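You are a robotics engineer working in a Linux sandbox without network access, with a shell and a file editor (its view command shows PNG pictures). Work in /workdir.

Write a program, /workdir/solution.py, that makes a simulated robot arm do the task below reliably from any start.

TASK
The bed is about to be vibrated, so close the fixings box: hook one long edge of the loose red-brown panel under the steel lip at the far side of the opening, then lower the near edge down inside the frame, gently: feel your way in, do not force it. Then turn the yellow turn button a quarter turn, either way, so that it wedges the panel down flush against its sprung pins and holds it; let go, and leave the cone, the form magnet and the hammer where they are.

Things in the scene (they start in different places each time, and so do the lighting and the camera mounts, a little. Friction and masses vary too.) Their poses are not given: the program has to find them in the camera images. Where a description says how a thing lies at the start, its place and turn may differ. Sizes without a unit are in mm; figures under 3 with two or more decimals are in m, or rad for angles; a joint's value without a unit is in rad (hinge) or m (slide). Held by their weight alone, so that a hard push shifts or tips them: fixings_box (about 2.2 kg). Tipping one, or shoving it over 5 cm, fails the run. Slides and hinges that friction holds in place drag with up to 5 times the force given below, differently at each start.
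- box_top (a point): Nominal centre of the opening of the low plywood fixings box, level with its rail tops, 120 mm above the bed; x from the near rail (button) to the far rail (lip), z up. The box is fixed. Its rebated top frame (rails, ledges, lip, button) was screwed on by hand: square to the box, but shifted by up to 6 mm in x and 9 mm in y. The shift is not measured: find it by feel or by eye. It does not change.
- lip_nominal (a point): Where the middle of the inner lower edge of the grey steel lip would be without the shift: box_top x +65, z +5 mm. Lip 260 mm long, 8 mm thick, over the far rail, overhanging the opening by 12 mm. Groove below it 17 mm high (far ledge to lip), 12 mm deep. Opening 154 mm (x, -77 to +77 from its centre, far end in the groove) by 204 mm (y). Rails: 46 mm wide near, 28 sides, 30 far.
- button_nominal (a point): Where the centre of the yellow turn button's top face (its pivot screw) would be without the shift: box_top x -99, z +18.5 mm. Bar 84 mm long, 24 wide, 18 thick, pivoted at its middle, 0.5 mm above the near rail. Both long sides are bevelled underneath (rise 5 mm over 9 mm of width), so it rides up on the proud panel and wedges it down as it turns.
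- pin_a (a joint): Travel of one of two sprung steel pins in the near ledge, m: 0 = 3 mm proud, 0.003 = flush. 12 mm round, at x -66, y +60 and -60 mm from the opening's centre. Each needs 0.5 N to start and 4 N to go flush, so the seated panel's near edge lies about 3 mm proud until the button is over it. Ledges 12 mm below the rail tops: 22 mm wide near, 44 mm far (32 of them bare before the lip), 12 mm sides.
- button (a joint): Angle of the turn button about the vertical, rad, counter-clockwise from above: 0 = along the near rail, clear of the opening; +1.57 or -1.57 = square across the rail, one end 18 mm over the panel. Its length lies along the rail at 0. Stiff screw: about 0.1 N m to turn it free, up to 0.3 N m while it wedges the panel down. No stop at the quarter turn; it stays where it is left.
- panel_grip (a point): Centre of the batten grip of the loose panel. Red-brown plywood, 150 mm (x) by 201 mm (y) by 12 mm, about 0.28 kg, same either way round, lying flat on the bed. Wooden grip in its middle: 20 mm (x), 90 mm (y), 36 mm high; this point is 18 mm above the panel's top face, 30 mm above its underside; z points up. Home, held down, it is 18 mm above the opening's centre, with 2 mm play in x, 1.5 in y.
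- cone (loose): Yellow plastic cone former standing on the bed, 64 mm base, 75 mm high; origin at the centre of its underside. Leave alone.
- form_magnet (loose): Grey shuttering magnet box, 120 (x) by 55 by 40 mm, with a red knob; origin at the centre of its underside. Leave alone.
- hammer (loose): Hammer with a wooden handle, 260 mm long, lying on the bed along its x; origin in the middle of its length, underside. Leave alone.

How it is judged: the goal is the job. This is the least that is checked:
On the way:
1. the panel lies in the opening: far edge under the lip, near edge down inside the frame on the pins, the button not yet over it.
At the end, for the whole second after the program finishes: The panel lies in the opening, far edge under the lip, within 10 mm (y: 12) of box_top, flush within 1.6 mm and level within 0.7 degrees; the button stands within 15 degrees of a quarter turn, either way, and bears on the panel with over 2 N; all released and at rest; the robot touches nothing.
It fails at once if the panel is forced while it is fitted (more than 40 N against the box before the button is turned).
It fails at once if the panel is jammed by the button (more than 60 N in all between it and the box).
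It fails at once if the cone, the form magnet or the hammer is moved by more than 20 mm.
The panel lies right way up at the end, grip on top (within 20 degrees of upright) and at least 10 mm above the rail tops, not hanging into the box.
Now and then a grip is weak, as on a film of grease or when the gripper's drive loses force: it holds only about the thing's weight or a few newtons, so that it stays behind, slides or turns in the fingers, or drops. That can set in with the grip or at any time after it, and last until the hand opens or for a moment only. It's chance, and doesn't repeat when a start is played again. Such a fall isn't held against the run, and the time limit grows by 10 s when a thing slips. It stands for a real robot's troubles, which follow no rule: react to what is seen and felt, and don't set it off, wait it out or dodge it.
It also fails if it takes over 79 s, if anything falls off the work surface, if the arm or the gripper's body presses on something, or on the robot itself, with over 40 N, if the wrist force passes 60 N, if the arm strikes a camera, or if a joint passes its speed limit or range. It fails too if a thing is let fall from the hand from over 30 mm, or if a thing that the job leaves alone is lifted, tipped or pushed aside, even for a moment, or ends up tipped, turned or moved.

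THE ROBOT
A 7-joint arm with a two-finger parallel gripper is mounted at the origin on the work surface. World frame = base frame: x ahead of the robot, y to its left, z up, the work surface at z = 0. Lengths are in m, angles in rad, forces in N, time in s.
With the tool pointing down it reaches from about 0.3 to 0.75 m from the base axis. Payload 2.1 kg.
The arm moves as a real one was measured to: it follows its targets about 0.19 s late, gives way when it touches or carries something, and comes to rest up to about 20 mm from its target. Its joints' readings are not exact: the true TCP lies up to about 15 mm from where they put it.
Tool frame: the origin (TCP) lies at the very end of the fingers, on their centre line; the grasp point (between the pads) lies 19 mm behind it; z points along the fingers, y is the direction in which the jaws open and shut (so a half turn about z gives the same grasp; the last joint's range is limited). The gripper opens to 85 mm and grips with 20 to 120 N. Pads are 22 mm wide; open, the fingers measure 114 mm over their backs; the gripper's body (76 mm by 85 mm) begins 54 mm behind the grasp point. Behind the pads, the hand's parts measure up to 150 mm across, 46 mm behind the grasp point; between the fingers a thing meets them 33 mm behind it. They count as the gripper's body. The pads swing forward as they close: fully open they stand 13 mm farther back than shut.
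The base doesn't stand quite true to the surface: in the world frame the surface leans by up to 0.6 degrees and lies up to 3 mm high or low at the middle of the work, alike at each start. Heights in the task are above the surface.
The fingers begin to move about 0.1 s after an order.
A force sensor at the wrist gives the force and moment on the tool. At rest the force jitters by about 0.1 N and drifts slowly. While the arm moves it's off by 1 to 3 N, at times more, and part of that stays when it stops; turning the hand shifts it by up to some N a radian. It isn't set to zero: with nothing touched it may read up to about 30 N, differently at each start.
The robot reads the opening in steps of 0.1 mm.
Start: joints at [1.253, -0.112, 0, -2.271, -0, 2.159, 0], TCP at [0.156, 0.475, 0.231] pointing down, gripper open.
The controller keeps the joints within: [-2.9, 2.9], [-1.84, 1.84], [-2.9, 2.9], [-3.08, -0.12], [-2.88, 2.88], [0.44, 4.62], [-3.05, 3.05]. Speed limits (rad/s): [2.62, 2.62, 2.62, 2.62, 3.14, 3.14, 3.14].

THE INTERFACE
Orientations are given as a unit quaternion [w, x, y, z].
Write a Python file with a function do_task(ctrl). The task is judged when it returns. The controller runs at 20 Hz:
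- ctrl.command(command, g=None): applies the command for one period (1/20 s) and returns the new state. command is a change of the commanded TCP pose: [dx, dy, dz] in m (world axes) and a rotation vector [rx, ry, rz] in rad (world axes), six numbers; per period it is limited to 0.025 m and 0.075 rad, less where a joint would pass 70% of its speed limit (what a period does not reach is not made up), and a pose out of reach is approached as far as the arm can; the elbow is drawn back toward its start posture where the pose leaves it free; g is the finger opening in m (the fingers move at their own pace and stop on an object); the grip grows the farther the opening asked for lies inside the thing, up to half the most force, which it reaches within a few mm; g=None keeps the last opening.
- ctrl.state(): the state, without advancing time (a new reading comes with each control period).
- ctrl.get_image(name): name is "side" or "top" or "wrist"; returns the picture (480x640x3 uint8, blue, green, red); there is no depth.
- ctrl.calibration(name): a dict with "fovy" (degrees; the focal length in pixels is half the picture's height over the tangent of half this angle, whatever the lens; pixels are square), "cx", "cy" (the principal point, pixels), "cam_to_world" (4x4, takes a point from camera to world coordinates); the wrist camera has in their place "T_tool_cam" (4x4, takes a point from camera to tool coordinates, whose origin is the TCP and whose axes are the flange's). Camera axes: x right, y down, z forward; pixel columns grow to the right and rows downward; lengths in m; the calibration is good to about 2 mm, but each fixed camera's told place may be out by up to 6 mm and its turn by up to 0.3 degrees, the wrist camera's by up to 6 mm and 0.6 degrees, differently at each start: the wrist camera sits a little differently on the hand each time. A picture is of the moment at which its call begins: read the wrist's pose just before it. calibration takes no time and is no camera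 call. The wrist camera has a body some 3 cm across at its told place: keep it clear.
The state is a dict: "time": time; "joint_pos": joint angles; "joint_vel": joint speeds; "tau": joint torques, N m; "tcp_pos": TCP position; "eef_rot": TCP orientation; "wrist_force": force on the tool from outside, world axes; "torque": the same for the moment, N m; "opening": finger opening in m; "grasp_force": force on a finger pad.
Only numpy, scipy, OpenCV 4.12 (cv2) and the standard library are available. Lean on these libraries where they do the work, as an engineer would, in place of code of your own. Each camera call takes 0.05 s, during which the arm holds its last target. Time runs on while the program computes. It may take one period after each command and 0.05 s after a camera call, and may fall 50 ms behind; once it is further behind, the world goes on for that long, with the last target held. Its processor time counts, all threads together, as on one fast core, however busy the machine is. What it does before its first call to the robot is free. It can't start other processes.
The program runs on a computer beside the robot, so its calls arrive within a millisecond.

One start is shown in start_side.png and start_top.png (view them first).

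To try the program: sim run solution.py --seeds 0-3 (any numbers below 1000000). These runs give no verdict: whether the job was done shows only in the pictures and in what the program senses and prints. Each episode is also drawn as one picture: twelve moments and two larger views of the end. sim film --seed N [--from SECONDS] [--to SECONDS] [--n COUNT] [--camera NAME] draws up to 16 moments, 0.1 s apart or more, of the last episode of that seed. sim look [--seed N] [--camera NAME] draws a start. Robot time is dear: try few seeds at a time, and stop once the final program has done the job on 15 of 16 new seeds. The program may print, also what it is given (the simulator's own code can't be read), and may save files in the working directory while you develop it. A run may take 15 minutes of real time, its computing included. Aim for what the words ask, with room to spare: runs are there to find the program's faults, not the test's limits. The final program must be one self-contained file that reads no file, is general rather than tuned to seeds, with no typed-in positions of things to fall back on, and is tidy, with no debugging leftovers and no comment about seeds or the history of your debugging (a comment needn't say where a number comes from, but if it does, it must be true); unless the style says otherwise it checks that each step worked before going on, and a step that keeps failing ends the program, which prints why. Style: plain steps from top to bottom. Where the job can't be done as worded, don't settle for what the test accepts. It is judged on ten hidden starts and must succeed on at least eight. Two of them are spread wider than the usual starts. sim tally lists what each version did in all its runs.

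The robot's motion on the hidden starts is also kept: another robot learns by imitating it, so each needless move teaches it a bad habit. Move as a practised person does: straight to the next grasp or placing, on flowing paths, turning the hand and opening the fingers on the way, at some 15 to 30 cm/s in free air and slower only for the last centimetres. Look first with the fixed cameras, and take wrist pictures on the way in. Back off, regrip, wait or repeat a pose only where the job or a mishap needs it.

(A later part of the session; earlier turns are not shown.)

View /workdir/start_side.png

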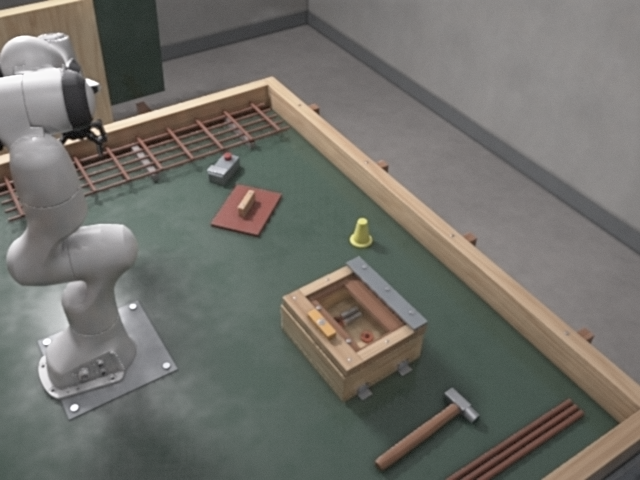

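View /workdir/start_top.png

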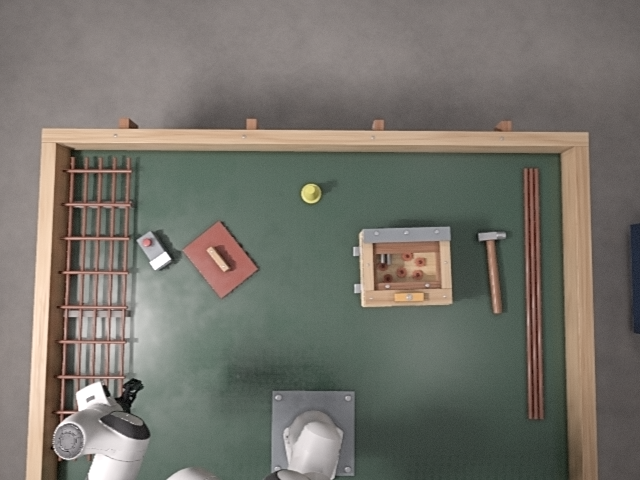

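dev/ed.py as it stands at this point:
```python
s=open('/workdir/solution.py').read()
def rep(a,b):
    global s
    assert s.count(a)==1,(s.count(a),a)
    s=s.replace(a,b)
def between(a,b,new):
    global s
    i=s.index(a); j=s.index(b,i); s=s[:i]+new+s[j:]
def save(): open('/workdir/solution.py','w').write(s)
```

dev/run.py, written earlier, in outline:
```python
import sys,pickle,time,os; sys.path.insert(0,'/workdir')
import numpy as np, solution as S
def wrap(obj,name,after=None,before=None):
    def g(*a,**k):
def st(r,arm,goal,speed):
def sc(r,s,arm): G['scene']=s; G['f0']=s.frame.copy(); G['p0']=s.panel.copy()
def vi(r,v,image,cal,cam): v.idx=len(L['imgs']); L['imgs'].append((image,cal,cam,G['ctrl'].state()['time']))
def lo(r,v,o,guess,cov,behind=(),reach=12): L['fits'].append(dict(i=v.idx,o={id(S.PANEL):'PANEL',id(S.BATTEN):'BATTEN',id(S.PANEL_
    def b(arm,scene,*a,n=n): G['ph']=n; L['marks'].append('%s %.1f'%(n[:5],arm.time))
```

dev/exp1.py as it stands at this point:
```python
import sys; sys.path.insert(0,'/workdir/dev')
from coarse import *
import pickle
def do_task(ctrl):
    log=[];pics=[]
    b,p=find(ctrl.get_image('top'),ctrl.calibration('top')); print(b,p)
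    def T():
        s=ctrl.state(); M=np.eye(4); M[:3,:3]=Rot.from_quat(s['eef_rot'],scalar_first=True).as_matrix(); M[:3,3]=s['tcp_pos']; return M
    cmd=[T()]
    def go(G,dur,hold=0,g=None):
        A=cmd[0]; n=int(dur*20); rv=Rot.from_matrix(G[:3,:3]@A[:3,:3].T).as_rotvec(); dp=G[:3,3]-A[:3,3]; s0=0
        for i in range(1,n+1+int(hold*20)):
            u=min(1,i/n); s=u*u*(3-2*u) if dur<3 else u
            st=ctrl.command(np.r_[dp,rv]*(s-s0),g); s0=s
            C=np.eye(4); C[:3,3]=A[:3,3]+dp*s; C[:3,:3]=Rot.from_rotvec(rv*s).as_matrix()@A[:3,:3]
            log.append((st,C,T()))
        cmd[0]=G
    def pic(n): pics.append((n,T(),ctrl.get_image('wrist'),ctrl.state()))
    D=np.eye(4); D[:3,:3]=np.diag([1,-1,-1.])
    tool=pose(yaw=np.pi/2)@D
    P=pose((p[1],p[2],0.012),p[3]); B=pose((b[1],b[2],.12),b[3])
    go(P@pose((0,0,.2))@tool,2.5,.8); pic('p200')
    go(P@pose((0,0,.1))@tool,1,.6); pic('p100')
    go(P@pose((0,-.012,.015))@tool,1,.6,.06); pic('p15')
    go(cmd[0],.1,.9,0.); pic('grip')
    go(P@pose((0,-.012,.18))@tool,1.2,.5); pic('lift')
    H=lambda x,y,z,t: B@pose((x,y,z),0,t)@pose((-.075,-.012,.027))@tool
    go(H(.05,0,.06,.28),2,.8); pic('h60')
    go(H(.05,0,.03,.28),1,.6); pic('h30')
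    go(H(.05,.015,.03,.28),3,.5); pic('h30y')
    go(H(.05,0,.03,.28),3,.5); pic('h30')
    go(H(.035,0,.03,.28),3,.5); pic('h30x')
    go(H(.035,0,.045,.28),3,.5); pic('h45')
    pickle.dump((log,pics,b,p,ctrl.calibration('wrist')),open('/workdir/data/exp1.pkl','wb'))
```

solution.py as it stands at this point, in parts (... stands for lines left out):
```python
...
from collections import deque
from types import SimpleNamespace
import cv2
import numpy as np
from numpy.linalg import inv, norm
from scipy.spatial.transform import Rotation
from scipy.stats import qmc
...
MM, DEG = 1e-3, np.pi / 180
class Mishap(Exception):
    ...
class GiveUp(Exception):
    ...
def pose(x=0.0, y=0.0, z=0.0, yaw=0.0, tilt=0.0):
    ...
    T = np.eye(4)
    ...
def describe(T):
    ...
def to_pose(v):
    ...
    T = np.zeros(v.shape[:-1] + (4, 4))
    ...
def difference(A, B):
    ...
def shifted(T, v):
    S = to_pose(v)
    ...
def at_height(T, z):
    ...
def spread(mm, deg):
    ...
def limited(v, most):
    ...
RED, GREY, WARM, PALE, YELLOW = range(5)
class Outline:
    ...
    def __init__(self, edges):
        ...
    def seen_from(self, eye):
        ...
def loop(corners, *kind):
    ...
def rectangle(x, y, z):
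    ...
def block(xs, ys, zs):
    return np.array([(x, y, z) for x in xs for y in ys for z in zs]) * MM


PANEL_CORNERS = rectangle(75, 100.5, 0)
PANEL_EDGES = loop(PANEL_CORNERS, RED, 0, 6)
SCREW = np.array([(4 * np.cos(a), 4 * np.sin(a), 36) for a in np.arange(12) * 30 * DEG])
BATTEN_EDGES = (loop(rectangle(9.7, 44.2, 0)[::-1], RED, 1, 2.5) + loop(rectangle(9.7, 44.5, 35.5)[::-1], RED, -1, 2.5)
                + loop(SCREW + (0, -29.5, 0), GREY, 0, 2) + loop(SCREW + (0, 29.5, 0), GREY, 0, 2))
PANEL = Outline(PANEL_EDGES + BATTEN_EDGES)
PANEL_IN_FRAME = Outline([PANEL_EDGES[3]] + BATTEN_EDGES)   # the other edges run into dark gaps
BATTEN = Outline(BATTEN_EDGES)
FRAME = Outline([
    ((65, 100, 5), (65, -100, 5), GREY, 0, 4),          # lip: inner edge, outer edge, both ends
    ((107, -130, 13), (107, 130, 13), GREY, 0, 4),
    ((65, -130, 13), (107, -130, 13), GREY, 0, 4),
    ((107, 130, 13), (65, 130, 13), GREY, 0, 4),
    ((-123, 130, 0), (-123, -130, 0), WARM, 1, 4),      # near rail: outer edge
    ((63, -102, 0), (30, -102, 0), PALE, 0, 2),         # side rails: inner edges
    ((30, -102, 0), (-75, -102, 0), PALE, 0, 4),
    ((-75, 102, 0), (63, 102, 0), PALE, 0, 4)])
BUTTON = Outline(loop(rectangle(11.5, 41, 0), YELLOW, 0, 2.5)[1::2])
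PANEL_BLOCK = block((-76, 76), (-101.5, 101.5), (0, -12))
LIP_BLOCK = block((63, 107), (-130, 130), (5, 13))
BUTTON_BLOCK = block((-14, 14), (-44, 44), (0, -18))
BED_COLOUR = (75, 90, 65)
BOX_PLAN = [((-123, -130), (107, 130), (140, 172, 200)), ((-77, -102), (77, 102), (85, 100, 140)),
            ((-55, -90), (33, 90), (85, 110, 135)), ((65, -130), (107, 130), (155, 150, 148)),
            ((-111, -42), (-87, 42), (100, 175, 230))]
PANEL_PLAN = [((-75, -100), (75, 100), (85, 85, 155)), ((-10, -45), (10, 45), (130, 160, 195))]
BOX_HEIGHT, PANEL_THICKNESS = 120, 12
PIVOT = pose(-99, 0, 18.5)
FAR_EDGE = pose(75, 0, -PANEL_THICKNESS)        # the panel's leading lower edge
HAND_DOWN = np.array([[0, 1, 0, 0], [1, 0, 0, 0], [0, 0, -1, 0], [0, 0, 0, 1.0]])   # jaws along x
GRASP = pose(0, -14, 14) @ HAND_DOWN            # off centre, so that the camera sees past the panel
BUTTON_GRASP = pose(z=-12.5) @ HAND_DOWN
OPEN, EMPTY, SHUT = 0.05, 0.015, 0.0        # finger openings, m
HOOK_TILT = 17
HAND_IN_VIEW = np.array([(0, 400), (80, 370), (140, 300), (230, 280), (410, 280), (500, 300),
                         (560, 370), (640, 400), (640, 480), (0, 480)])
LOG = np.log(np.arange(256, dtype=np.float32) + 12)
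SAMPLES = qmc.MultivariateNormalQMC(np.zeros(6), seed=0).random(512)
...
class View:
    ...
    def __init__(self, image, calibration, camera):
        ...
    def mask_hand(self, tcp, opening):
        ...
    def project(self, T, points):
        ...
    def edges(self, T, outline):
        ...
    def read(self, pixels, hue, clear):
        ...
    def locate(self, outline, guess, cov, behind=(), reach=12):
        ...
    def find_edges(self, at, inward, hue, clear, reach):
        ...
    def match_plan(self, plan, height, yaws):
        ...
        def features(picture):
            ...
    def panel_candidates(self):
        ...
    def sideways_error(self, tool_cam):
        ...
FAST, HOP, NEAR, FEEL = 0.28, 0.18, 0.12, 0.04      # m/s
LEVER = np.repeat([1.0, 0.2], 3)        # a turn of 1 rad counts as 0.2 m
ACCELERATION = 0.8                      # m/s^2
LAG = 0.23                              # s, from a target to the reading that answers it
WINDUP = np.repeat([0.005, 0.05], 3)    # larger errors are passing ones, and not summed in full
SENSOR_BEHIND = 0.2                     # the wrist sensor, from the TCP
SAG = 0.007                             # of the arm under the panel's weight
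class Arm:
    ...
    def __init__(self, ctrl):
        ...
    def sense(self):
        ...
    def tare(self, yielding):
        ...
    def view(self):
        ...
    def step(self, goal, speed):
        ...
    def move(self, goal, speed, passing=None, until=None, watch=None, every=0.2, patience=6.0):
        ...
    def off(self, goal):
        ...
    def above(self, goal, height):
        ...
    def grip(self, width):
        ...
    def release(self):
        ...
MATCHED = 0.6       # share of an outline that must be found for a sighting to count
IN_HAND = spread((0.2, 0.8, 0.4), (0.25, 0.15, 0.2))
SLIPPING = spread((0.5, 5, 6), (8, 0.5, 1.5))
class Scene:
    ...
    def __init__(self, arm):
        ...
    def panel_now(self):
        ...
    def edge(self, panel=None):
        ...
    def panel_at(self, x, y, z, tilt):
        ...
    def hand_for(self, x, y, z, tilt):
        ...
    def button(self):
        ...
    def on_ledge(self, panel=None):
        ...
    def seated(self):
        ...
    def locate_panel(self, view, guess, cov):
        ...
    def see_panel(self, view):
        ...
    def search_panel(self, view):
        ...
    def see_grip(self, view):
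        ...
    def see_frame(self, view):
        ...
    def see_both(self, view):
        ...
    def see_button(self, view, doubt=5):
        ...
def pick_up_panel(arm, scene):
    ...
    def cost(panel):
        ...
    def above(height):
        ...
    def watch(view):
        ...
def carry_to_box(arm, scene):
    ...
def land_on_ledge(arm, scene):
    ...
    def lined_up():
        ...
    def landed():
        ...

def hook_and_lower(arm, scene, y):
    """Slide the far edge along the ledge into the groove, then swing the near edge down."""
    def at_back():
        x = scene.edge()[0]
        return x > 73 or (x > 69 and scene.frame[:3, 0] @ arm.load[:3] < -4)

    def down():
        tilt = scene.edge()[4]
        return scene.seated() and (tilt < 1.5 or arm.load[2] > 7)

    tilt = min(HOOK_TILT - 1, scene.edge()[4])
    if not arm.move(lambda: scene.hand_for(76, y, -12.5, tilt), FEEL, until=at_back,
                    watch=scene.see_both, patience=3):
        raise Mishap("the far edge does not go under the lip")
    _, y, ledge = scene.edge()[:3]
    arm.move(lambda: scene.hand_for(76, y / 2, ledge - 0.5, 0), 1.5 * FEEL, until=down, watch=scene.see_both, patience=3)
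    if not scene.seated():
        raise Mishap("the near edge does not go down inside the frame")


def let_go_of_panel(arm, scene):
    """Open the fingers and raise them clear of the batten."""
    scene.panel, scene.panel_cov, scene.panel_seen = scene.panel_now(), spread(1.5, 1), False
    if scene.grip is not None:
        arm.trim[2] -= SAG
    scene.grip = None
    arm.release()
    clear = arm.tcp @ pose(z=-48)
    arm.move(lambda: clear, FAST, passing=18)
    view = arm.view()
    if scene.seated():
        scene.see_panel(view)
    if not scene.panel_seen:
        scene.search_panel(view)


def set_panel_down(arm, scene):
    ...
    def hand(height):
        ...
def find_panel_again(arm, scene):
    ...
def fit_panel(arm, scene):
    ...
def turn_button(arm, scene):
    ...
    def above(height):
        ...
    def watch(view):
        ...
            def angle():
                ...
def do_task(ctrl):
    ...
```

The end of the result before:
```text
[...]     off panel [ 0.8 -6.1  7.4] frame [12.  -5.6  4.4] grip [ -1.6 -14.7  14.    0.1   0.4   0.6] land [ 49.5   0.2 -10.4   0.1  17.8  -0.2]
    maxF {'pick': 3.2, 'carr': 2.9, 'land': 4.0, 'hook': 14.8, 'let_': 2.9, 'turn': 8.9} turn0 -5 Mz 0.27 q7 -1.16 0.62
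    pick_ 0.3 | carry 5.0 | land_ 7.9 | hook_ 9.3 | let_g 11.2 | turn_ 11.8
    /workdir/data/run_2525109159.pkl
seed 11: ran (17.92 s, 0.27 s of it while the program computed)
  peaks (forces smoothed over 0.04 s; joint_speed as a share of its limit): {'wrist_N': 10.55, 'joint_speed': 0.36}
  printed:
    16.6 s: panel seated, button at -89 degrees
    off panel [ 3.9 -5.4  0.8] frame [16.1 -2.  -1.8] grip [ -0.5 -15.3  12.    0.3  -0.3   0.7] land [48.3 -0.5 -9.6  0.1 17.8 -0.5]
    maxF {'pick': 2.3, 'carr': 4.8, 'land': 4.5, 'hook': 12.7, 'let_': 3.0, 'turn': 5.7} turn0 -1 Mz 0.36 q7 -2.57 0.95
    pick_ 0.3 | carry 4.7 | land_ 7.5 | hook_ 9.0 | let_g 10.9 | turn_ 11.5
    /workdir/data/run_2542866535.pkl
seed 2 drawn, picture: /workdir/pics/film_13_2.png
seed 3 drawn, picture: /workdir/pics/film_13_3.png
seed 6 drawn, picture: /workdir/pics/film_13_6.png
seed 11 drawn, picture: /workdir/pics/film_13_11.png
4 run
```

```bash
cd /workdir; python3 dev/show.py 2542866535 s 0 30 3 | cut -c1-125;  python3 dev/show.py 2542866535 f 6 20 | cut -c1-140; python3 dev/show.py 2542866535 i 6.7 20 3
```

View /workdir/pics/m.png

```text
 0.42 pick|  -5.0  717.2  217.0  -57.5    0.0   -0.3 |err   -2.3    1.8    0.2|F   -0.0   -0.0    0.0  -0.00   0.01   0.00| 8
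 0.57 pick|  -4.3  713.7  215.8  -57.1    0.0   -0.4 |err   -3.9    3.2   -0.0|F   -1.3    0.6   -0.0   0.04   0.09   0.01| 7
 0.72 pick|  -1.6  694.0  211.7  -55.6    0.2   -1.0 |err   -0.2    3.1   -3.2|F   -0.7    0.9   -0.7   0.07   0.08   0.01| 5
 0.87 pick|   1.0  657.1  210.7  -53.0    0.2   -1.3 |err    1.8    5.1   -4.2|F    0.3    0.4   -0.1   0.08   0.04   0.01| 5
 1.02 pick|   0.4  611.7  212.3  -49.9    0.3   -0.9 |err    4.9    3.2   -1.0|F    0.4    0.1    0.3   0.03  -0.03   0.00| 5
 1.17 pick|  -3.4  569.8  212.2  -46.7    0.3   -0.4 |err    5.7   -1.7    1.5|F   -0.0   -0.5   -0.6  -0.04  -0.04  -0.01| 5
 1.32 pick|  -5.8  532.5  210.1  -43.3    0.2   -0.2 |err    1.4   -3.0    1.8|F   -0.4   -0.2   -0.0  -0.03   0.01  -0.01| 5
 1.47 pick|  -5.4  492.1  207.4  -40.0    0.2   -0.1 |err   -0.0   -2.5    1.0|F    0.6   -0.7   -0.5  -0.02  -0.01  -0.00| 5
 1.62 pick|  -5.1  451.2  205.1  -36.8    0.2    0.0 |err    0.9   -3.0    0.4|F    0.0   -0.3    0.0  -0.03  -0.03  -0.01| 5
 1.77 pick|  -5.6  412.7  203.4  -33.6    0.1    0.2 |err   -0.4   -2.5    0.5|F    0.4    0.2    0.9  -0.03  -0.04  -0.01| 5
 1.92 pick|  -8.1  374.7  201.6  -30.3   -0.0    0.6 |err   -3.6   -2.6    0.7|F    0.4    0.2    0.0  -0.04  -0.03  -0.01| 5
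 2.07 pick| -10.1  336.0  200.2  -27.2   -0.2    1.0 |err   -7.2   -3.9    0.7|F    0.2   -0.4   -0.2  -0.08  -0.01  -0.02| 5
 2.22 pick|  -8.5  295.2  199.5  -23.9   -0.5    0.6 |err   -7.2   -3.2    2.1|F    0.5   -0.4   -0.5  -0.06  -0.02  -0.03| 5
 2.37 pick|  -7.3  254.3  196.8  -20.6   -0.3   -0.1 |err   -5.6   -2.9    2.0|F    1.1    0.1   -0.1  -0.05  -0.03  -0.02| 5
 2.52 pick|  -5.9  214.8  194.1  -17.5   -0.2    0.1 |err   -6.1   -1.4    0.7|F    0.5   -0.1    0.5  -0.04  -0.02  -0.03| 5
 2.67 pick|  -4.1  173.1  192.7  -14.4   -0.3   -0.0 |err   -4.5   -0.8    1.0|F    0.4   -0.2    0.4  -0.06  -0.04  -0.03| 5
 2.82 pick|  -1.4  132.2  190.6  -11.3   -0.6   -0.1 |err   -2.8    0.6    1.2|F    1.5   -0.1    0.6  -0.04  -0.02  -0.04| 5
 2.97 pick|  -0.3   88.7  187.9   -8.2   -0.8   -0.7 |err    0.2    0.6    0.4|F    0.4   -0.2    0.6  -0.04  -0.04  -0.04| 5
 3.17 pick|  -5.0   46.7  182.6   -5.2   -1.1   -0.0 |err   -1.3   -0.5   -0.8|F    0.3   -0.2    0.5  -0.06  -0.02  -0.04| 5
 3.37 pick|  -1.2    6.8  164.3   -1.8   -1.1   -0.3 |err    0.5    2.0    3.9|F    1.0    0.3    1.4  -0.06  -0.11  -0.05| 5
 3.57 pick|  -1.1  -11.0  117.6   -0.3    0.3    0.6 |err   -3.0   -0.8    3.1|F    1.4   -0.8    1.6  -0.09  -0.10  -0.05| 5
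 3.77 pick|   2.7  -16.2   63.8    0.3    0.6   -0.0 |err    4.7    1.2   -1.8|F    0.4   -0.0   -0.9   0.01   0.03  -0.00| 5
 3.97 pick|   1.7  -16.8   37.1    0.1    1.2    0.2 |err    0.9    1.2  -10.8|F    0.6    0.1   -0.8   0.02   0.07  -0.01| 5
 4.17 pick|   1.6  -18.0   26.6   -0.0    0.2    0.2 |err    5.8    0.5    0.9|F    0.6   -0.8    0.2  -0.02   0.05  -0.00| 5
 4.37 pick|   1.2  -14.8   14.9   -0.0    0.0    0.5 |err    0.7    0.8   -2.7|F    0.7   -0.6   -0.7  -0.02   0.11   0.00| 5
 4.52 pick|   3.0  -14.7   13.1    0.1   -0.3    0.4 |err    1.7    2.3   -3.4|F    0.6   -0.2   -0.1   0.00   0.08  -0.00| 4
 4.67 pick|   1.7  -15.8   12.3    0.5   -0.2    0.3 |err    2.1    1.4   -3.3|F    0.2   -0.4   -0.1   0.01   0.10  -0.00| 2
 4.87 carr| 285.0 -282.5 -121.6   54.0    1.1   -0.3 |err    2.4    0.1   -3.5|F    0.2   -0.4   -0.9   0.07   0.12  -0.01| 1
 5.02 carr| 288.5 -284.3 -114.4   53.9    1.2   -1.2 |err    3.9   -1.1   -5.5|F    0.6   -1.2   -4.0  -0.04   0.07  -0.01| 1
 5.22 carr| 288.3 -281.6  -79.1   53.8    1.1   -0.9 |err    6.7    0.9   -8.5|F    0.6    0.0   -4.8   0.01   0.04  -0.00| 1
 5.42 carr| 284.7 -281.9  -12.6   53.6    1.1   -0.6 |err    1.6    1.0   -4.2|F    0.4   -0.2   -2.8  -0.02   0.08  -0.00| 1
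 5.62 carr| 279.5 -282.0   41.8   53.2    0.7   -0.5 |err   -1.6    0.9    7.9|F    0.4   -0.4   -1.3  -0.06   0.08   0.00| 1
 5.82 carr| 274.2 -272.5   61.5   50.8    1.2   -0.3 |err   -1.6   -2.9    2.7|F    0.5   -2.0   -2.4  -0.12   0.07   0.00| 1
 6.02 carr| 262.2 -242.2   68.5   45.7    2.1   -0.1 |err    8.2   -2.3    0.8|F    1.2   -1.4   -3.0  -0.08  -0.04  -0.00| 1
 6.22 carr| 229.7 -201.1   64.4   39.6    3.4    0.4 |err    7.0    4.7    2.0|F    0.6    0.2   -2.4   0.08  -0.01   0.00| 1
 6.42 carr| 196.7 -170.9   60.4   33.3    4.6    0.6 |err   -1.4    3.8   -0.1|F    0.0    0.0   -4.0   0.07   0.03   0.01| 1
 6.62 carr| 169.9 -142.1   59.7   26.8    5.2    0.2 |err   -0.9   -1.5    2.6|F   -0.1   -0.3   -3.1   0.01  -0.05   0.02| 1
 6.82 carr| 140.4 -108.8   54.8   20.8    5.7   -0.4 |err   -1.8   -1.5    1.2|F    0.0    0.8   -3.4   0.06  -0.03   0.01| 1
 7.02 carr| 111.4  -76.7   51.7   14.3    6.3   -0.1 |err   -2.2   -1.0    0.0|F   -0.1   -0.5   -2.8   0.07  -0.04   0.03| 1
 7.22 carr|  81.5  -45.7   50.3    8.0    6.9   -0.0 |err   -0.5   -2.2    0.8|F    0.2   -0.6   -3.1   0.04  -0.09   0.03| 1
 7.42 carr|  52.0  -26.1   46.4    3.0    7.5    0.5 |err   -3.6   -0.3    1.4|F   -1.1    0.2   -3.4   0.02   0.00   0.04| 1
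 7.67 land|  37.7  -17.0   38.6    0.1    9.3    0.9 |err   -6.8   -5.3    3.3|F   -0.9   -0.7   -2.6  -0.09  -0.06   0.05| 1
 7.87 land|  42.4   -8.6   25.3   -1.0   12.4    0.1 |err   -3.8   -3.2    0.7|F    0.4   -1.0   -2.5  -0.05  -0.34   0.04| 1
 8.12 land|  46.4   -2.9    9.6   -0.8   15.2   -0.2 |err   -0.2    0.8   -3.9|F    0.4   -0.7   -3.2  -0.04  -0.43   0.04| 1
 8.32 land|  50.9   -0.4    6.9   -0.6   16.3   -0.0 |err    1.2    0.0   -2.1|F    0.9   -1.1   -2.9  -0.05  -0.52   0.04| 1
 8.52 land|  49.6    0.1    4.6   -0.3   16.8   -0.2 |err    1.7    1.5   -0.9|F   -0.6    0.1   -0.2  -0.03   0.07   0.01| 1
 8.72 land|  48.6   -0.5   -0.3   -0.1   17.2   -0.5 |err   -0.5    0.5    2.0|F   -0.7    0.2   -0.0  -0.01   0.04   0.01| 1
 8.92 land|  47.5   -1.4   -8.3   -0.0   17.8   -0.7 |err   -2.4   -1.1    2.8|F   -0.8   -0.4    0.6  -0.03   0.09   0.04| 1
 9.12 hook|  50.3    1.1   -9.3    0.2   17.4    0.0 |err   -0.3    0.5    4.0|F   -1.3   -0.6    2.3  -0.02   0.26   0.07| 1
 9.32 hook|  53.6    1.6   -9.4   -0.0   17.1    0.2 |err   -2.7    0.6    4.5|F   -1.6    0.2    3.5  -0.04   0.37   0.03| 1
 9.52 hook|  61.3    1.0   -9.2   -0.2   16.7    0.4 |err   -4.4    0.4    4.1|F   -1.5    0.2    3.6  -0.24   0.38  -0.01| 1
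 9.72 hook|  71.0    1.1   -8.8   -0.5   16.3    0.4 |err   -1.6    0.7    3.7|F   -3.1   -0.7    6.3  -0.58   1.08   0.19| 1
 9.92 hook|  72.1    1.7   -9.0    0.0   16.2    0.3 |err   -2.5    1.2    3.6|F   -4.8    0.2    7.0  -0.41   1.39   0.18| 1
10.12 hook|  72.8    2.4   -9.2    0.6   15.3   -0.2 |err   -1.9    1.1    5.1|F   -7.3   -1.8    9.0  -0.68   2.37  -0.13| 1
10.32 hook|  75.6    3.8   -8.9    0.6   10.4   -0.1 |err    1.4    2.8    4.0|F   -4.5   -1.7    6.2  -0.64   1.46   0.03| 1
10.52 hook|  74.0    2.6   -9.9    0.5    7.3    0.3 |err    0.8    2.9    2.8|F   -1.4    0.7    2.3  -0.11   0.53   0.00| 1
10.72 hook|  74.9    1.2  -10.7    0.3    3.9    0.1 |err    0.6    0.9    1.6|F   -1.6    0.4    1.8  -0.06   0.62   0.06| 1
10.92 hook|  74.7    0.4  -10.6   -0.3    1.5    0.2 |err   -0.6    0.7    0.1|F   -1.4    0.4    1.0  -0.00   0.58   0.04| 1
11.07 let_|  -0.7  -15.6   14.3   -0.0    0.4    0.5 |err   -0.9   -0.3   -0.3|F   -1.2    0.5    2.0   0.12   0.67   0.04| 2
11.22 let_|  -1.6  -15.8   13.3   -0.1    0.4    0.5 |err   -2.0   -0.3   -1.9|F   -1.1    0.4    2.8   0.05   0.70   0.02| 4
11.37 let_|   0.3  -16.8   15.1   -0.3    0.3    0.6 |err   -0.5   -1.2   -1.4|F   -1.0    0.1    2.4   0.01   0.69   0.02| 5
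11.57 turn|   0.8  -16.2   28.9   -0.3   -0.1    0.8 |err    2.0   -0.5   -6.4|F   -1.1    0.3    2.2   0.01   0.69   0.02| 5
11.77 turn|  -5.6  -14.9   49.7   -0.1   -0.0    0.9 |err    2.4   -0.9   -2.3|F   -0.4    0.2    2.9  -0.00   0.67   0.02| 5
11.97 turn| -33.8   -5.7   56.0   -0.6    0.2    0.6 |err    9.1    3.1    5.9|F   -0.7    0.5    3.9   0.04   0.63   0.01| 5
12.17 turn| -76.4   -2.1   49.7   -0.7    1.2   -0.7 |err   -1.6    3.3   -2.5|F   -2.0    1.1    2.6   0.08   0.75   0.02| 5
12.37 turn| -97.0   -2.1   45.9   -1.0   -0.1    0.0 |err   -3.1    1.0    6.5|F   -1.8    0.4    3.6   0.08   0.76   0.02| 5
12.52 turn|-101.5   -6.6   34.6   -0.9   -0.1   -0.2 |err   -3.3   -4.1    5.6|F    0.3   -0.6   -0.8  -0.06  -0.03  -0.00| 5
12.67 turn|-102.5   -4.9   25.0    0.4   -0.2   -0.1 |err   -4.3   -5.7    2.5|F    0.2   -0.3   -1.3  -0.02  -0.04  -0.01| 5
12.82 turn|-101.8   -3.0   16.7    1.5   -0.1   -0.0 |err   -3.4   -3.2    4.1|F    0.8    0.1   -0.7  -0.02  -0.05  -0.01| 5
12.97 turn|-101.3   -2.2    9.0    1.9    0.1   -0.1 |err   -2.6   -2.3    0.4|F    0.7    0.1   -1.2  -0.02  -0.06  -0.01| 5
13.12 turn|-100.9   -2.0    6.6    2.4    0.1   -0.1 |err   -2.2   -2.0   -1.6|F    0.6    0.1   -1.0  -0.03  -0.06  -0.01| 5
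13.27 turn|-100.5   -1.6    6.7    2.5    0.0   -0.0 |err   -1.6   -1.6   -0.5|F    0.6    0.1   -0.7  -0.03  -0.06  -0.01| 5
13.42 turn|-100.4   -1.5    6.7    2.7   -0.0    0.0 |err   -1.5   -1.4    0.2|F    0.7    0.1   -0.9  -0.01  -0.06  -0.01| 3
13.57 turn| -99.8   -1.2    7.1    2.8   -0.1    0.0 |err   -0.9   -1.3    0.4|F   -1.4   -3.2    3.9  -0.90   0.50  -0.01| 2
13.72 turn| -99.8   -1.3    7.1    2.7   -0.1    0.0 |err   -0.8   -1.3    0.6|F   -2.8   -3.0    3.4  -0.87   0.93   0.02| 2
13.87 turn| -99.8   -1.3    7.0   -0.5   -0.1    0.0 |err   -0.8   -1.3    0.5|F   -2.5   -2.8    3.5  -0.85   0.87   0.25| 2
14.02 turn| -99.8   -1.3    7.0   -8.4   -0.2    0.0 |err   -0.8   -1.2    0.6|F   -1.7   -2.4    3.4  -0.79   0.69   0.28| 2
14.17 turn| -99.7   -1.3    7.1  -17.3   -0.2    0.0 |err   -0.7   -1.3    0.6|F   -2.1   -3.1    2.5  -0.72   0.65   0.28| 2
14.32 turn| -99.6   -1.3    7.1  -26.1   -0.2    0.1 |err   -0.6   -1.3    0.6|F   -1.7   -2.8    1.6  -0.65   0.64   0.29| 2
14.47 turn| -99.5   -1.3    7.1  -34.9   -0.2    0.1 |err   -0.6   -1.3    0.6|F   -2.4   -2.9    2.1  -0.66   0.73   0.35| 2
14.62 turn| -99.4   -1.4    7.1  -43.8   -0.2    0.1 |err   -0.5   -1.4    0.6|F   -2.3   -3.2    2.6  -0.69   0.79   0.32| 2
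14.77 turn| -99.4   -1.4    7.1  -52.5   -0.2    0.2 |err   -0.4   -1.4    0.6|F   -2.8   -3.1    2.6  -0.69   0.79   0.32| 2
14.92 turn| -99.3   -1.4    7.1  -61.2   -0.2    0.2 |err   -0.4   -1.4    0.6|F   -2.7   -3.2    2.8  -0.71   0.76   0.32| 2
15.07 turn| -99.3   -1.5    7.1  -69.8   -0.2    0.3 |err   -0.3   -1.4    0.6|F   -3.0   -3.7    3.0  -0.76   0.74   0.32| 2
15.22 turn| -99.2   -1.4    7.2  -78.3   -0.1    0.3 |err   -0.3   -1.4    0.6|F   -2.1   -2.3    0.2  -0.28   0.37   0.30| 2
15.37 turn| -99.2   -1.5    7.1  -84.7   -0.1    0.3 |err   -0.2   -1.4    0.7|F   -2.3   -2.4    0.3  -0.30   0.39   0.29| 2
15.52 turn| -99.1   -1.5    7.2  -88.6   -0.1    0.3 |err   -0.2   -1.4    0.7|F   -2.4   -2.7    0.4  -0.40   0.37   0.29| 2
15.67 turn| -99.2   -1.4    7.2  -90.4    0.0    0.2 |err   -0.2   -1.5    0.7|F   -2.3   -2.8    0.8  -0.51   0.39   0.28| 2
15.82 turn| -99.6   -1.3    6.9  -91.1   -0.0    0.2 |err   -0.5   -1.3    0.4|F   -0.2    0.3   -0.5   0.04  -0.00   0.01| 4
15.97 turn| -99.7   -0.6    7.3  -91.0    0.0    0.2 |err   -0.8   -0.3    0.1|F   -0.1    0.4   -1.1   0.07  -0.02  -0.01| 5
16.12 turn| -98.4    1.2   15.0  -91.0    0.1    0.2 |err    0.5    2.1   -4.5|F    0.1    0.8   -2.0   0.09  -0.04  -0.01| 5
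16.27 turn| -97.9    2.1   37.3  -91.0   -0.1    0.1 |err    1.2    3.0   -9.3|F    0.4    0.5   -1.6   0.09  -0.04  -0.00| 5
16.42 turn| -98.0    1.8   59.4  -91.0    0.4    0.5 |err    2.0    3.8    1.1|F   -0.4    1.1    0.2   0.07  -0.03  -0.00| 5
16.57 turn| -99.5   -0.4   65.5  -91.1    0.4    0.5 |err    0.4    1.5    5.3|F   -0.3    0.5   -0.0   0.06  -0.02  -0.02| 5
 6.17 carr  PANEL 0.99  590.9   -2.0  205.0   29.7    2.6    0.0 | d    0.0    0.1   -0.0   -0.0   -0.0   -0.0 | sd    0.1    0.1    0.3
 6.37 carr  PANEL 0.99  560.1   48.9  200.3   23.4    4.1    0.6 | d    0.0    0.0    0.0   -0.0    0.0   -0.0 | sd    0.1    0.1    0.3
 6.57 carr  PANEL 1.00  536.8   90.1  200.7   17.0    4.9    0.4 | d   -0.0    0.1    0.0   -0.0    0.0   -0.0 | sd    0.1    0.1    0.3
 6.77 carr  PANEL 0.99  514.5  135.5  198.1   10.8    5.5   -0.1 | d   -0.0   -0.0   -0.0    0.1    0.0    0.0 | sd    0.1    0.1    0.3
 6.97 carr  PANEL 0.99  492.6  182.3  194.2    4.4    6.0   -0.3 | d    0.0   -0.0   -0.0   -0.1    0.0   -0.0 | sd    0.1    0.1    0.3
 7.17 carr  PANEL 0.99  472.5  227.2  192.9   -2.0    6.6   -0.1 | d    0.0    0.1   -0.1    0.0    0.0    0.0 | sd    0.1    0.1    0.3
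 7.17 carr  FRAME 0.85  466.0  307.0  120.9  -13.4   -0.0   -0.0 | d    1.5   -0.0   -0.6   -0.1   -0.0   -0.0 | sd    3.9    7.0    4.4
 7.32 carr  PANEL 0.99  456.7  261.7  191.7   -6.6    7.0   -0.1 | d   -0.0    0.0    0.0    0.0    0.0   -0.0 | sd    0.1    0.1    0.3
 7.32 carr  FRAME 0.82  468.8  312.8  123.0  -12.7   -0.0   -0.5 | d    1.4    6.3    2.1    0.7    0.0   -0.5 | sd    0.9    0.8    1.5
 7.47 carr  PANEL 0.99  442.2  288.6  191.2   -9.8    7.5   -0.0 | d    0.0   -0.1    0.0   -0.0   -0.0   -0.0 | sd    0.1    0.1    0.3
 7.47 carr  FRAME 0.98  469.6  313.8  123.3  -12.7   -0.0   -0.4 | d    0.6    1.1    0.4   -0.0   -0.0    0.0 | sd    1.0    0.4    1.5
 7.62 land  PANEL 0.99  435.6  300.9  188.3  -11.9    8.7    0.5 | d    0.0   -0.2    0.1    0.0   -0.0   -0.0 | sd    0.1    0.1    0.3
 7.62 land  FRAME 0.89  472.2  313.2  120.9  -12.7    1.0   -0.4 | d    2.6    0.0   -2.4    0.0    1.0    0.0 | sd    0.6    0.4    1.1
 7.77 land  PANEL 0.97  437.9  305.6  181.8  -13.0   11.0    0.2 | d    0.0    0.0    0.0   -0.0   -0.0   -0.0 | sd    0.1    0.1    0.3
 7.77 land  FRAME 0.87  473.1  312.9  119.7  -12.7    1.0   -0.4 | d    0.9   -0.1   -1.1   -0.0    0.0    0.1 | sd    0.5    0.4    1.1
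 7.92 land  PANEL 0.99  444.9  311.9  173.4  -13.8   13.4   -0.3 | d    0.0    0.0    0.0   -0.0   -0.0    0.0 | sd    0.1    0.1    0.3
 7.92 land  FRAME 0.93  473.5  312.6  119.1  -12.8    1.0   -0.4 | d    0.5   -0.2   -0.7   -0.0   -0.1   -0.0 | sd    0.4    0.4    1.0
 8.07 land  PANEL 0.99  451.0  315.8  164.0  -13.9   14.9   -0.4 | d   -0.0   -0.0   -0.0    0.0   -0.0    0.0 | sd    0.1    0.1    0.3
 8.07 land  FRAME 0.97  473.6  312.3  118.7  -12.9    1.0   -0.4 | d    0.1   -0.3   -0.3   -0.1    0.0   -0.0 | sd    0.4    0.4    1.0
 8.22 land  PANEL 0.99  452.6  315.3  158.9  -13.7   16.7   -0.7 | d   -0.0    0.0   -0.0   -0.0   -0.0   -0.0 | sd    0.1    0.1    0.3
 8.22 land  FRAME 1.00  473.4  312.0  118.6  -12.9    1.0   -0.4 | d   -0.1   -0.3   -0.1   -0.0   -0.0    0.0 | sd    0.4    0.4    1.0
 8.42 land  PANEL 0.96  457.6  316.6  158.1  -13.6   17.4   -0.5 | d    0.0   -0.4   -0.1   -0.1    0.0   -0.1 | sd    0.1    0.1    0.3
 8.42 land  FRAME 1.00  473.7  312.2  118.6  -13.0    1.0   -0.4 | d    0.3    0.2   -0.0   -0.1    0.0   -0.0 | sd    0.3    0.4    1.1
 8.62 land  PANEL 0.97  456.1  316.8  155.8  -13.4   17.9   -0.7 | d    0.1    0.0    0.1   -0.0   -0.0   -0.1 | sd    0.1    0.1    0.3
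 8.62 land  FRAME 1.00  473.4  312.1  118.4  -13.0    1.0   -0.4 | d   -0.3   -0.1   -0.2   -0.0   -0.0    0.0 | sd    0.3    0.4    1.1
 8.82 land  PANEL 0.97  454.6  316.3  150.4  -13.2   18.4   -0.9 | d   -0.0    0.2   -0.1   -0.0    0.0    0.0 | sd    0.1    0.1    0.3
 8.82 land  FRAME 0.97  473.2  312.1  118.2  -13.0    1.0   -0.3 | d   -0.2   -0.0   -0.2   -0.0   -0.0    0.0 | sd    0.3    0.4    1.2
 9.02 hook _FRAME 1.00  454.7  316.6  143.0  -12.9   18.7   -0.6 | d    0.0    0.6   -0.2    0.1   -0.1    0.2 | sd    0.1    0.3    0.3
 9.02 hook  FRAME 0.97  473.4  312.3  118.2  -13.0    1.0   -0.3 | d    0.1    0.3    0.0    0.0    0.0    0.0 | sd    0.3    0.4    1.2
 9.22 hook _FRAME 1.00  457.3  317.1  143.1  -12.9   18.4   -0.3 | d   -0.1    0.1    0.1   -0.0    0.0    0.0 | sd    0.1    0.3    0.3
 9.22 hook  FRAME 0.88  473.3  311.7  118.4  -13.0    1.1   -0.2 | d   -0.0   -0.6    0.2   -0.0    0.1    0.1 | sd    0.3    0.3    1.2
 9.42 hook _FRAME 1.00  461.2  316.2  142.6  -13.1   18.0   -0.0 | d   -0.0    0.0    0.0   -0.0    0.0    0.0 | sd    0.2    0.3    0.4
 9.42 hook  FRAME 0.88  473.7  311.5  118.5  -13.0    1.1   -0.2 | d    0.4   -0.1    0.1   -0.0    0.0    0.0 | sd    0.3    0.2    1.3
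 9.62 hook _FRAME 0.77  470.1  313.5  142.7  -13.6   17.8    0.1 | d   -0.1   -0.1    0.2   -0.2    0.1   -0.1 | sd    0.2    0.3    0.4
 9.62 hook  FRAME 0.65  473.6  311.3  118.4  -13.0    1.1   -0.2 | d   -0.1   -0.3   -0.1    0.0    0.0   -0.0 | sd    0.6    0.6    1.0
 9.82 hook _FRAME 1.00  477.1  312.2  141.8  -13.2   17.4    0.2 | d    0.1   -0.0   -0.1    0.1   -0.0    0.1 | sd    0.2    0.3    0.4
 9.82 hook  FRAME 0.93  473.0  311.1  118.5  -13.0    1.1   -0.0 | d   -0.5   -0.3    0.1   -0.0    0.0    0.2 | sd    0.5    0.2    0.8
10.02 hook _FRAME 1.00  477.3  311.8  141.6  -12.8   17.2    0.2 | d    0.0    0.2   -0.1    0.1   -0.0    0.1 | sd    0.2    0.3    0.4
10.02 hook  FRAME 0.85  472.9  311.2  118.5  -12.9    1.1   -0.0 | d   -0.1    0.1    0.1    0.1   -0.0    0.0 | sd    0.5    0.3    0.8
10.22 hook _FRAME 1.00  478.2  312.4  139.6  -12.4   15.5   -0.1 | d   -0.1   -0.0   -0.0   -0.0   -0.0    0.1 | sd    0.2    0.3    0.4
10.22 hook  FRAME 0.95  474.4  311.2  118.5  -12.8    1.0    0.0 | d    1.4    0.3    0.0    0.1   -0.1    0.0 | sd    0.6    0.2    0.8
10.42 hook _FRAME 1.00  478.9  313.5  133.5  -12.2   10.2    0.0 | d   -0.0    0.0   -0.0    0.0    0.0    0.0 | sd    0.2    0.3    0.4
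10.42 hook  FRAME 1.00  476.5  311.9  119.5  -12.8    0.5   -0.0 | d    1.9    1.2    1.0    0.0   -0.5   -0.0 | sd    0.7    0.2    0.7
10.62 hook _FRAME 1.00  478.2  312.8  130.2  -12.3    7.1    0.3 | d    0.0    0.1   -0.0    0.0    0.0    0.0 | sd    0.2    0.3    0.4
10.62 hook  FRAME 1.00  476.4  312.0  119.9  -12.7    0.4   -0.2 | d   -0.1    0.1    0.4    0.1   -0.1   -0.2 | sd    0.7    0.2    0.6
10.82 hook _FRAME 1.00  477.4  312.7  125.3  -12.5    3.5   -0.1 | d   -0.0   -0.1    0.0   -0.0    0.0    0.0 | sd    0.1    0.3    0.3
10.82 hook  FRAME 0.97  476.5  311.8  120.1  -12.3    0.5   -0.2 | d    0.1   -0.2    0.2    0.4    0.1   -0.0 | sd    0.9    0.1    0.9
11.52 let_  PANEL 0.98  476.1  311.1  124.2  -12.0    1.1   -0.7 | d   -0.2   -1.5    0.8    0.5   -0.8   -0.7 | sd    0.2    0.1    0.9
11.72 turn  FRAME 1.00  475.2  312.2  122.5  -12.2    0.3   -0.4 | d   -1.3    0.1    2.4    0.1   -0.1   -0.2 | sd    0.8    0.8    0.5
11.92 turn  FRAME 1.00  474.6  312.3  122.5  -12.2    0.3   -0.4 | d   -0.7    0.0   -0.0    0.0   -0.0   -0.0 | sd    0.7    1.1    0.4
12.12 turn  FRAME 0.97  473.1  313.9  123.2  -12.1    0.1   -0.3 | d   -1.7    1.2    0.7    0.1   -0.3    0.1 | sd    0.6    1.0    0.8
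12.32 turn  FRAME 1.00  476.0  313.3  123.0  -12.2    0.6   -0.3 | d    3.0    0.0   -0.2   -0.1    0.5   -0.1 | sd    0.4    1.3    1.1
12.32 turn BUTTON 0.87  379.3  334.2  142.7   -9.3    0.6   -0.3 | d   -0.2   -0.0    0.3    3.9    0.0    0.0 | sd    0.1    0.5    0.5
16.62 turn BUTTON 0.89  378.9  331.2  142.4 -101.5   -0.3   -0.5 | d    3.0   -0.0   -0.1   -0.0   -0.0    0.0 | sd    0.2    0.5    0.5
```

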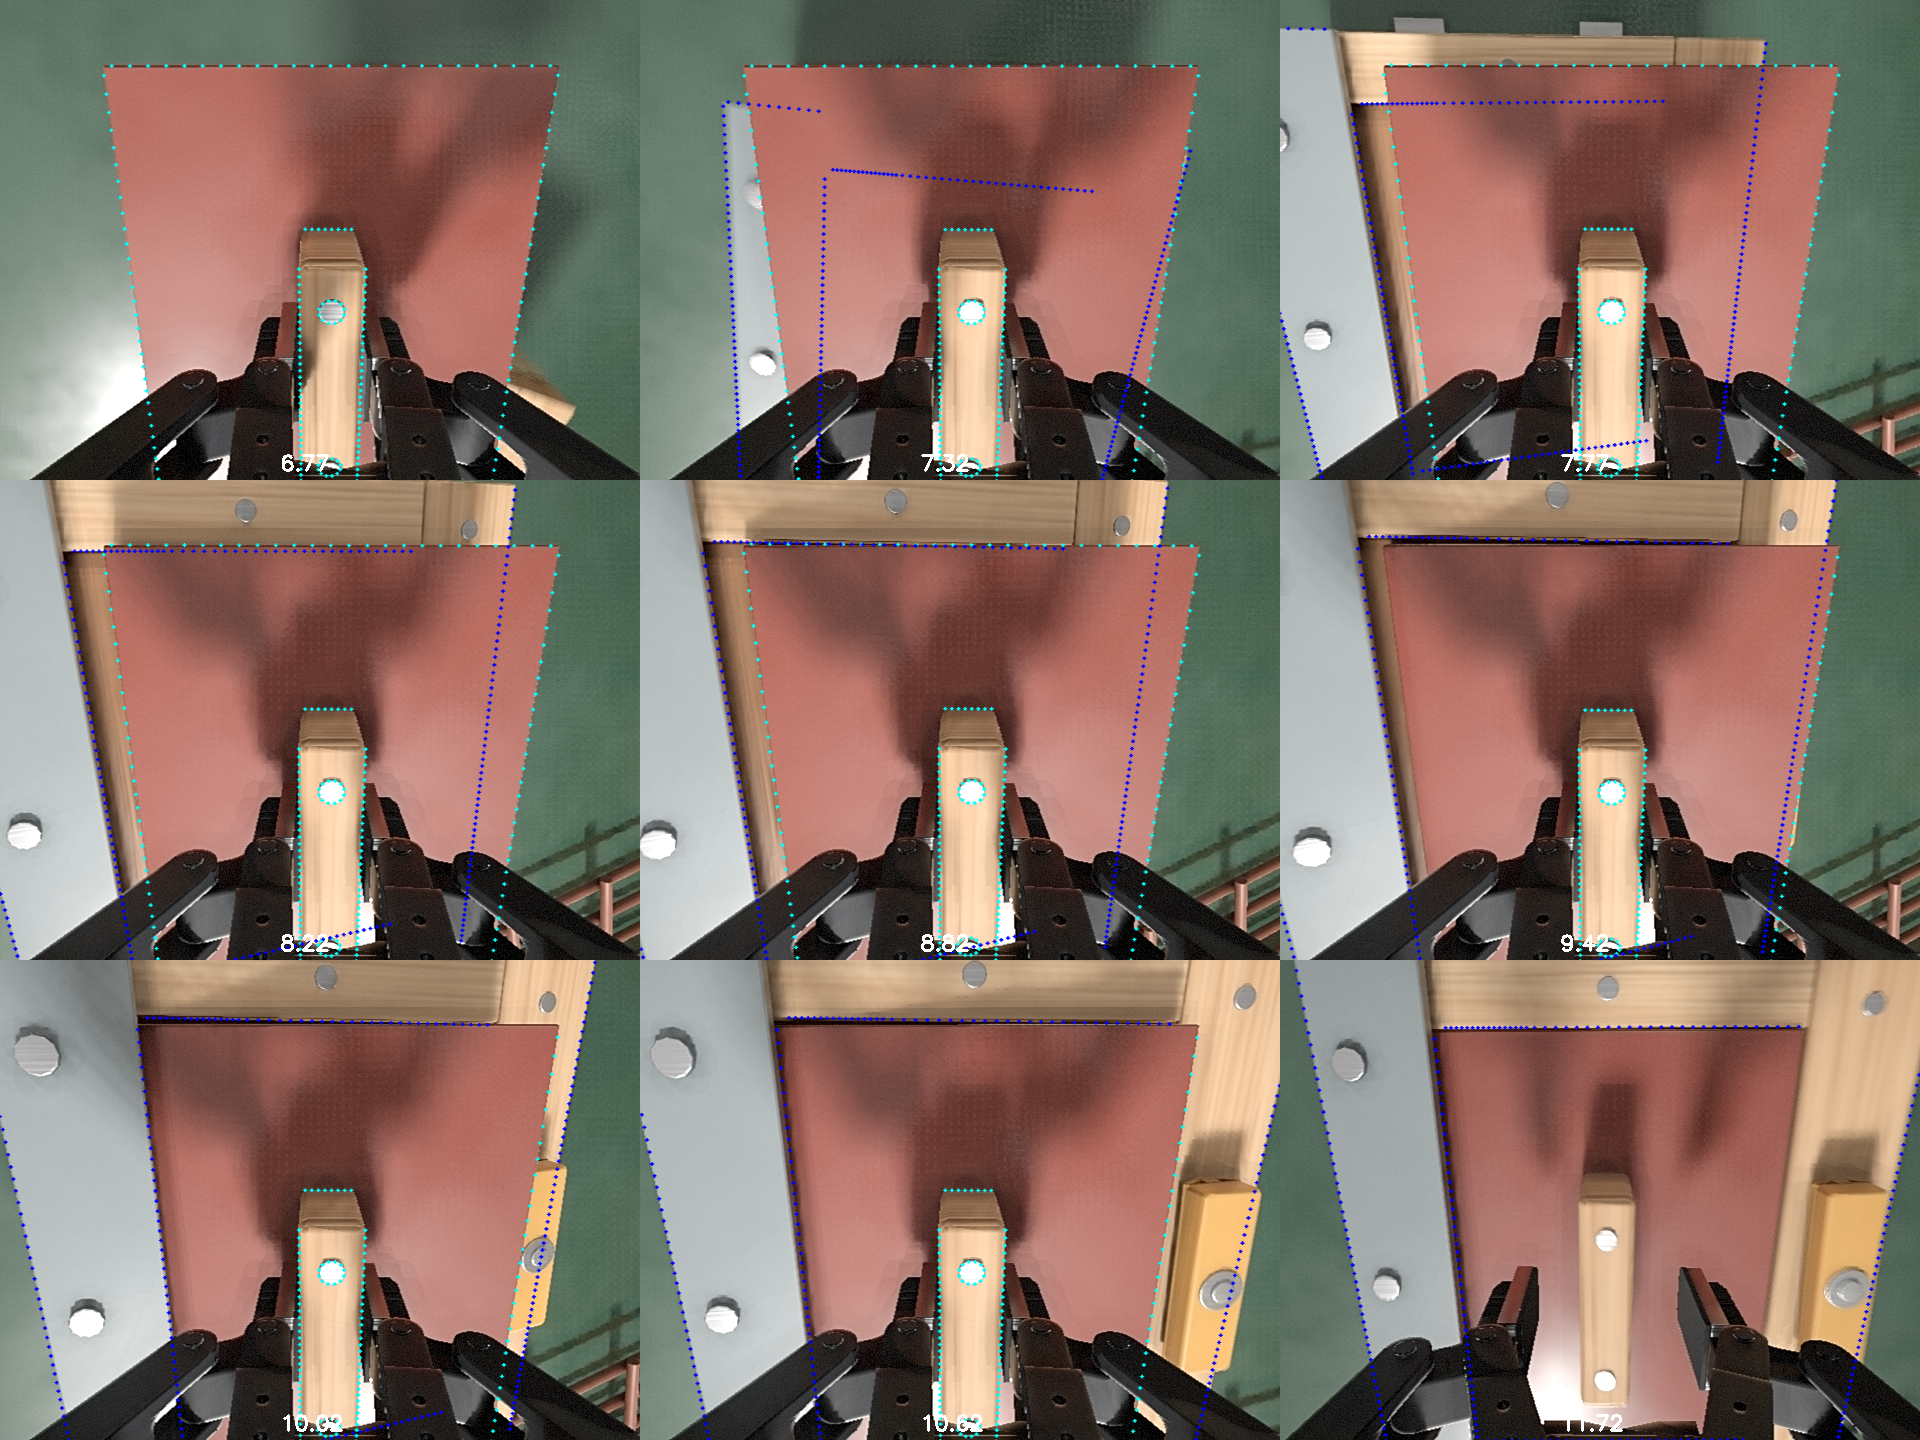

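```bash
cd /workdir; cat > dev/e2.py <<'E'
from ed import *
rep("((-123, 130, 0), (-123, -130, 0), WARM, 1, 4),      # near rail: outer edge","((-123, 130, -1.5), (-123, -130, -1.5), WARM, 1, 4),    # near rail: outer edge, below its chamfer")
between("    def at_back():","def let_go_of_panel",'''    def down():
        return scene.seated() and (scene.edge()[4] < 1.5 or arm.load[2] > 7)

    tilt = min(HOOK_TILT - 1, scene.edge()[4])
    if not arm.move(lambda: scene.hand_for(76, y, -12.5, tilt), FEEL, until=lambda: scene.edge()[0] > 70,
                    watch=scene.see_both, patience=3):
        raise Mishap("the far edge does not go under the lip")
    _, y, ledge = scene.edge()[:3]
    for x, tilt in ((75.5, 0), (80, 2)):    # should the near edge rest on its rail, push on a little
        arm.move(lambda: scene.hand_for(x, y / 2, ledge - 0.5, tilt), 1.4 * FEEL, until=down,
                 watch=scene.see_both, patience=2.5)
        if scene.seated():
            return
    raise Mishap("the near edge does not go down inside the frame")


''')
save()
E
python3 dev/e2.py
cat > dev/fault.py <<'E'
import sys; sys.path.insert(0,'/workdir/dev')
import run, numpy as np
from run import S,G
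class Hook:
    """Once, `delay` s into phase `ph`, hold the fingers at `width` (until the program opens them, or for `dur`)."""
    def __init__(s,c,ph,delay,width,dur=99,fake=True): s.c=c; s.p=(ph,delay,width,dur,fake); s.t0=None; s.done=False; s.on=False
    def __getattr__(s,n): return getattr(s.c,n)
    def state(s):
        st=dict(s.c.state())
        if s.on and s.p[4] and st['opening']<.03: st['grasp_force']=60.
        return st
    def command(s,d,g=None):
        ph,delay,w,dur,_=s.p; t=s.c.state()['time']
        if s.t0 is None and G.get('ph')==ph and g==0: s.t0=t
        s.on=s.t0 is not None and not s.done and t>=s.t0+delay
        if s.on and (g>0 or t>s.t0+delay+dur): s.done=True; s.on=False
        return s.c.command(d,w if s.on else g)
def make(*a,**k): return lambda ctrl: run.do_task(ctrl,lambda c:Hook(c,*a,**k))
E
mk(){ printf "import sys; sys.path.insert(0,'/workdir/dev')\nimport fault\ndo_task=fault.make($2)\n" > dev/$1.py; }
mk f_behind "'carry_to_box',0,.0215"; mk f_drop "'carry_to_box',1.4,.023,.4"; mk f_hook "'hook_and_lower',.2,.024"; mk f_dropbox "'carry_to_box',2.4,.023,.4"
sim run dev/f_behind.py --seeds 20; sim run dev/f_drop.py --seeds 21; sim run dev/f_hook.py --seeds 22;  sim run dev/f_dropbox.py --seeds 23
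```

```text
seed 20: ran (6.41 s, 0.26 s of it while the program computed)
  peaks (forces smoothed over 0.04 s; joint_speed as a share of its limit): {'wrist_N': 14.98, 'joint_speed': 0.41}
  printed:
    4.1 s: the panel has shifted in the fingers
    5.1 s: stopped, because the hand ran into something
    list index out of range
    pick_ 0.3 | carry 3.8 | set_p 4.1
    /workdir/data/run_2598258580.pkl
seed 20 drawn, picture: /workdir/pics/film_14_20.png
1 run
seed 21: ran (30.19 s, 0.49 s of it while the program computed)
  peaks (forces smoothed over 0.04 s; joint_speed as a share of its limit): {'wrist_N': 12.69, 'joint_speed': 0.43}
  printed:
    7.7 s: the panel has slipped from the grip
    28.8 s: panel seated, button at -90 degrees
    off panel [-35.6 104.3   3.1] frame [  0.2 -19.9  -1. ] grip [ -1.  -13.4  14.7   0.2  -0.1   0.2] land [49.8 -0.5 -6.  -0.3 17.6 -0.3]
    maxF {'pick': 3.1, 'carr': 4.5, 'set_': 2.1, 'let_': 1.7, 'find': 2.3, 'land': 3.5, 'hook': 13.2, 'turn': 9.3} turn0 6 Mz 0.38 q7 -2.93 0.60
    pick_ 0.3 | carry 5.9 | set_p 7.7 | let_g 11.1 | find_ 11.8 | pick_ 14.6 | carry 17.2 | land_ 19.4 | hook_ 20.9 | let_g 22.8 | turn_ 23.4
    /workdir/data/run_2643157184.pkl
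seed 21 drawn, picture: /workdir/pics/film_15_21.png
1 run
seed 22: ran (17.77 s, 0.37 s of it while the program computed)
  peaks (forces smoothed over 0.04 s; joint_speed as a share of its limit): {'wrist_N': 7.45, 'joint_speed': 0.47}
  printed:
    9.5 s: the panel has slipped from the grip
    16.4 s: panel seated, button at -90 degrees
    off panel [ 3.3 -5.2  1. ] frame [-0.2 -7.2  0.5] grip [ -0.9 -14.   13.8  -0.1  -0.   -0.2] land [ 47.2   0.2 -10.4  -0.   17.9   0.4]
    maxF {'pick': 5.5, 'carr': 4.9, 'land': 3.2, 'hook': 3.9, 'let_': 6.6, 'turn': 9.6} turn0 2 Mz 0.37 q7 -2.09 -0.00
    pick_ 0.3 | carry 4.8 | land_ 7.6 | hook_ 8.8 | set_p 9.5 | let_g 9.5 | turn_ 10.1
    /workdir/data/run_2672554484.pkl
seed 22 drawn, picture: /workdir/pics/film_16_22.png
1 run
seed 23: ran (15.87 s, 0.37 s of it while the program computed)
  peaks (forces smoothed over 0.04 s; joint_speed as a share of its limit): {'wrist_N': 5.61, 'joint_speed': 0.42}
  printed:
    7.5 s: the panel has slipped from the grip
    14.4 s: stopped, because the panel cannot be found again with its batten on top
    off panel [ 1.8 -4.5  8. ] frame [ 4.4 -3.1  8. ] grip [ -0.8 -15.3  12.7  -0.    0.2   0.3] land [ 41.7 -12.7  45.9  -2.    8.1  -0.2]
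    maxF {'pick': 3.4, 'carr': 4.2, 'land': 3.8, 'set_': 3.8, 'let_': 1.6, 'find': 3.0} turn0 2 Mz 0.37 q7 -1.61 0.05
    pick_ 0.3 | carry 4.8 | land_ 7.5 | set_p 7.5 | let_g 11.2 | find_ 11.9
    /workdir/data/run_2696042831.pkl
seed 23 drawn, picture: /workdir/pics/film_17_23.png
1 run
```

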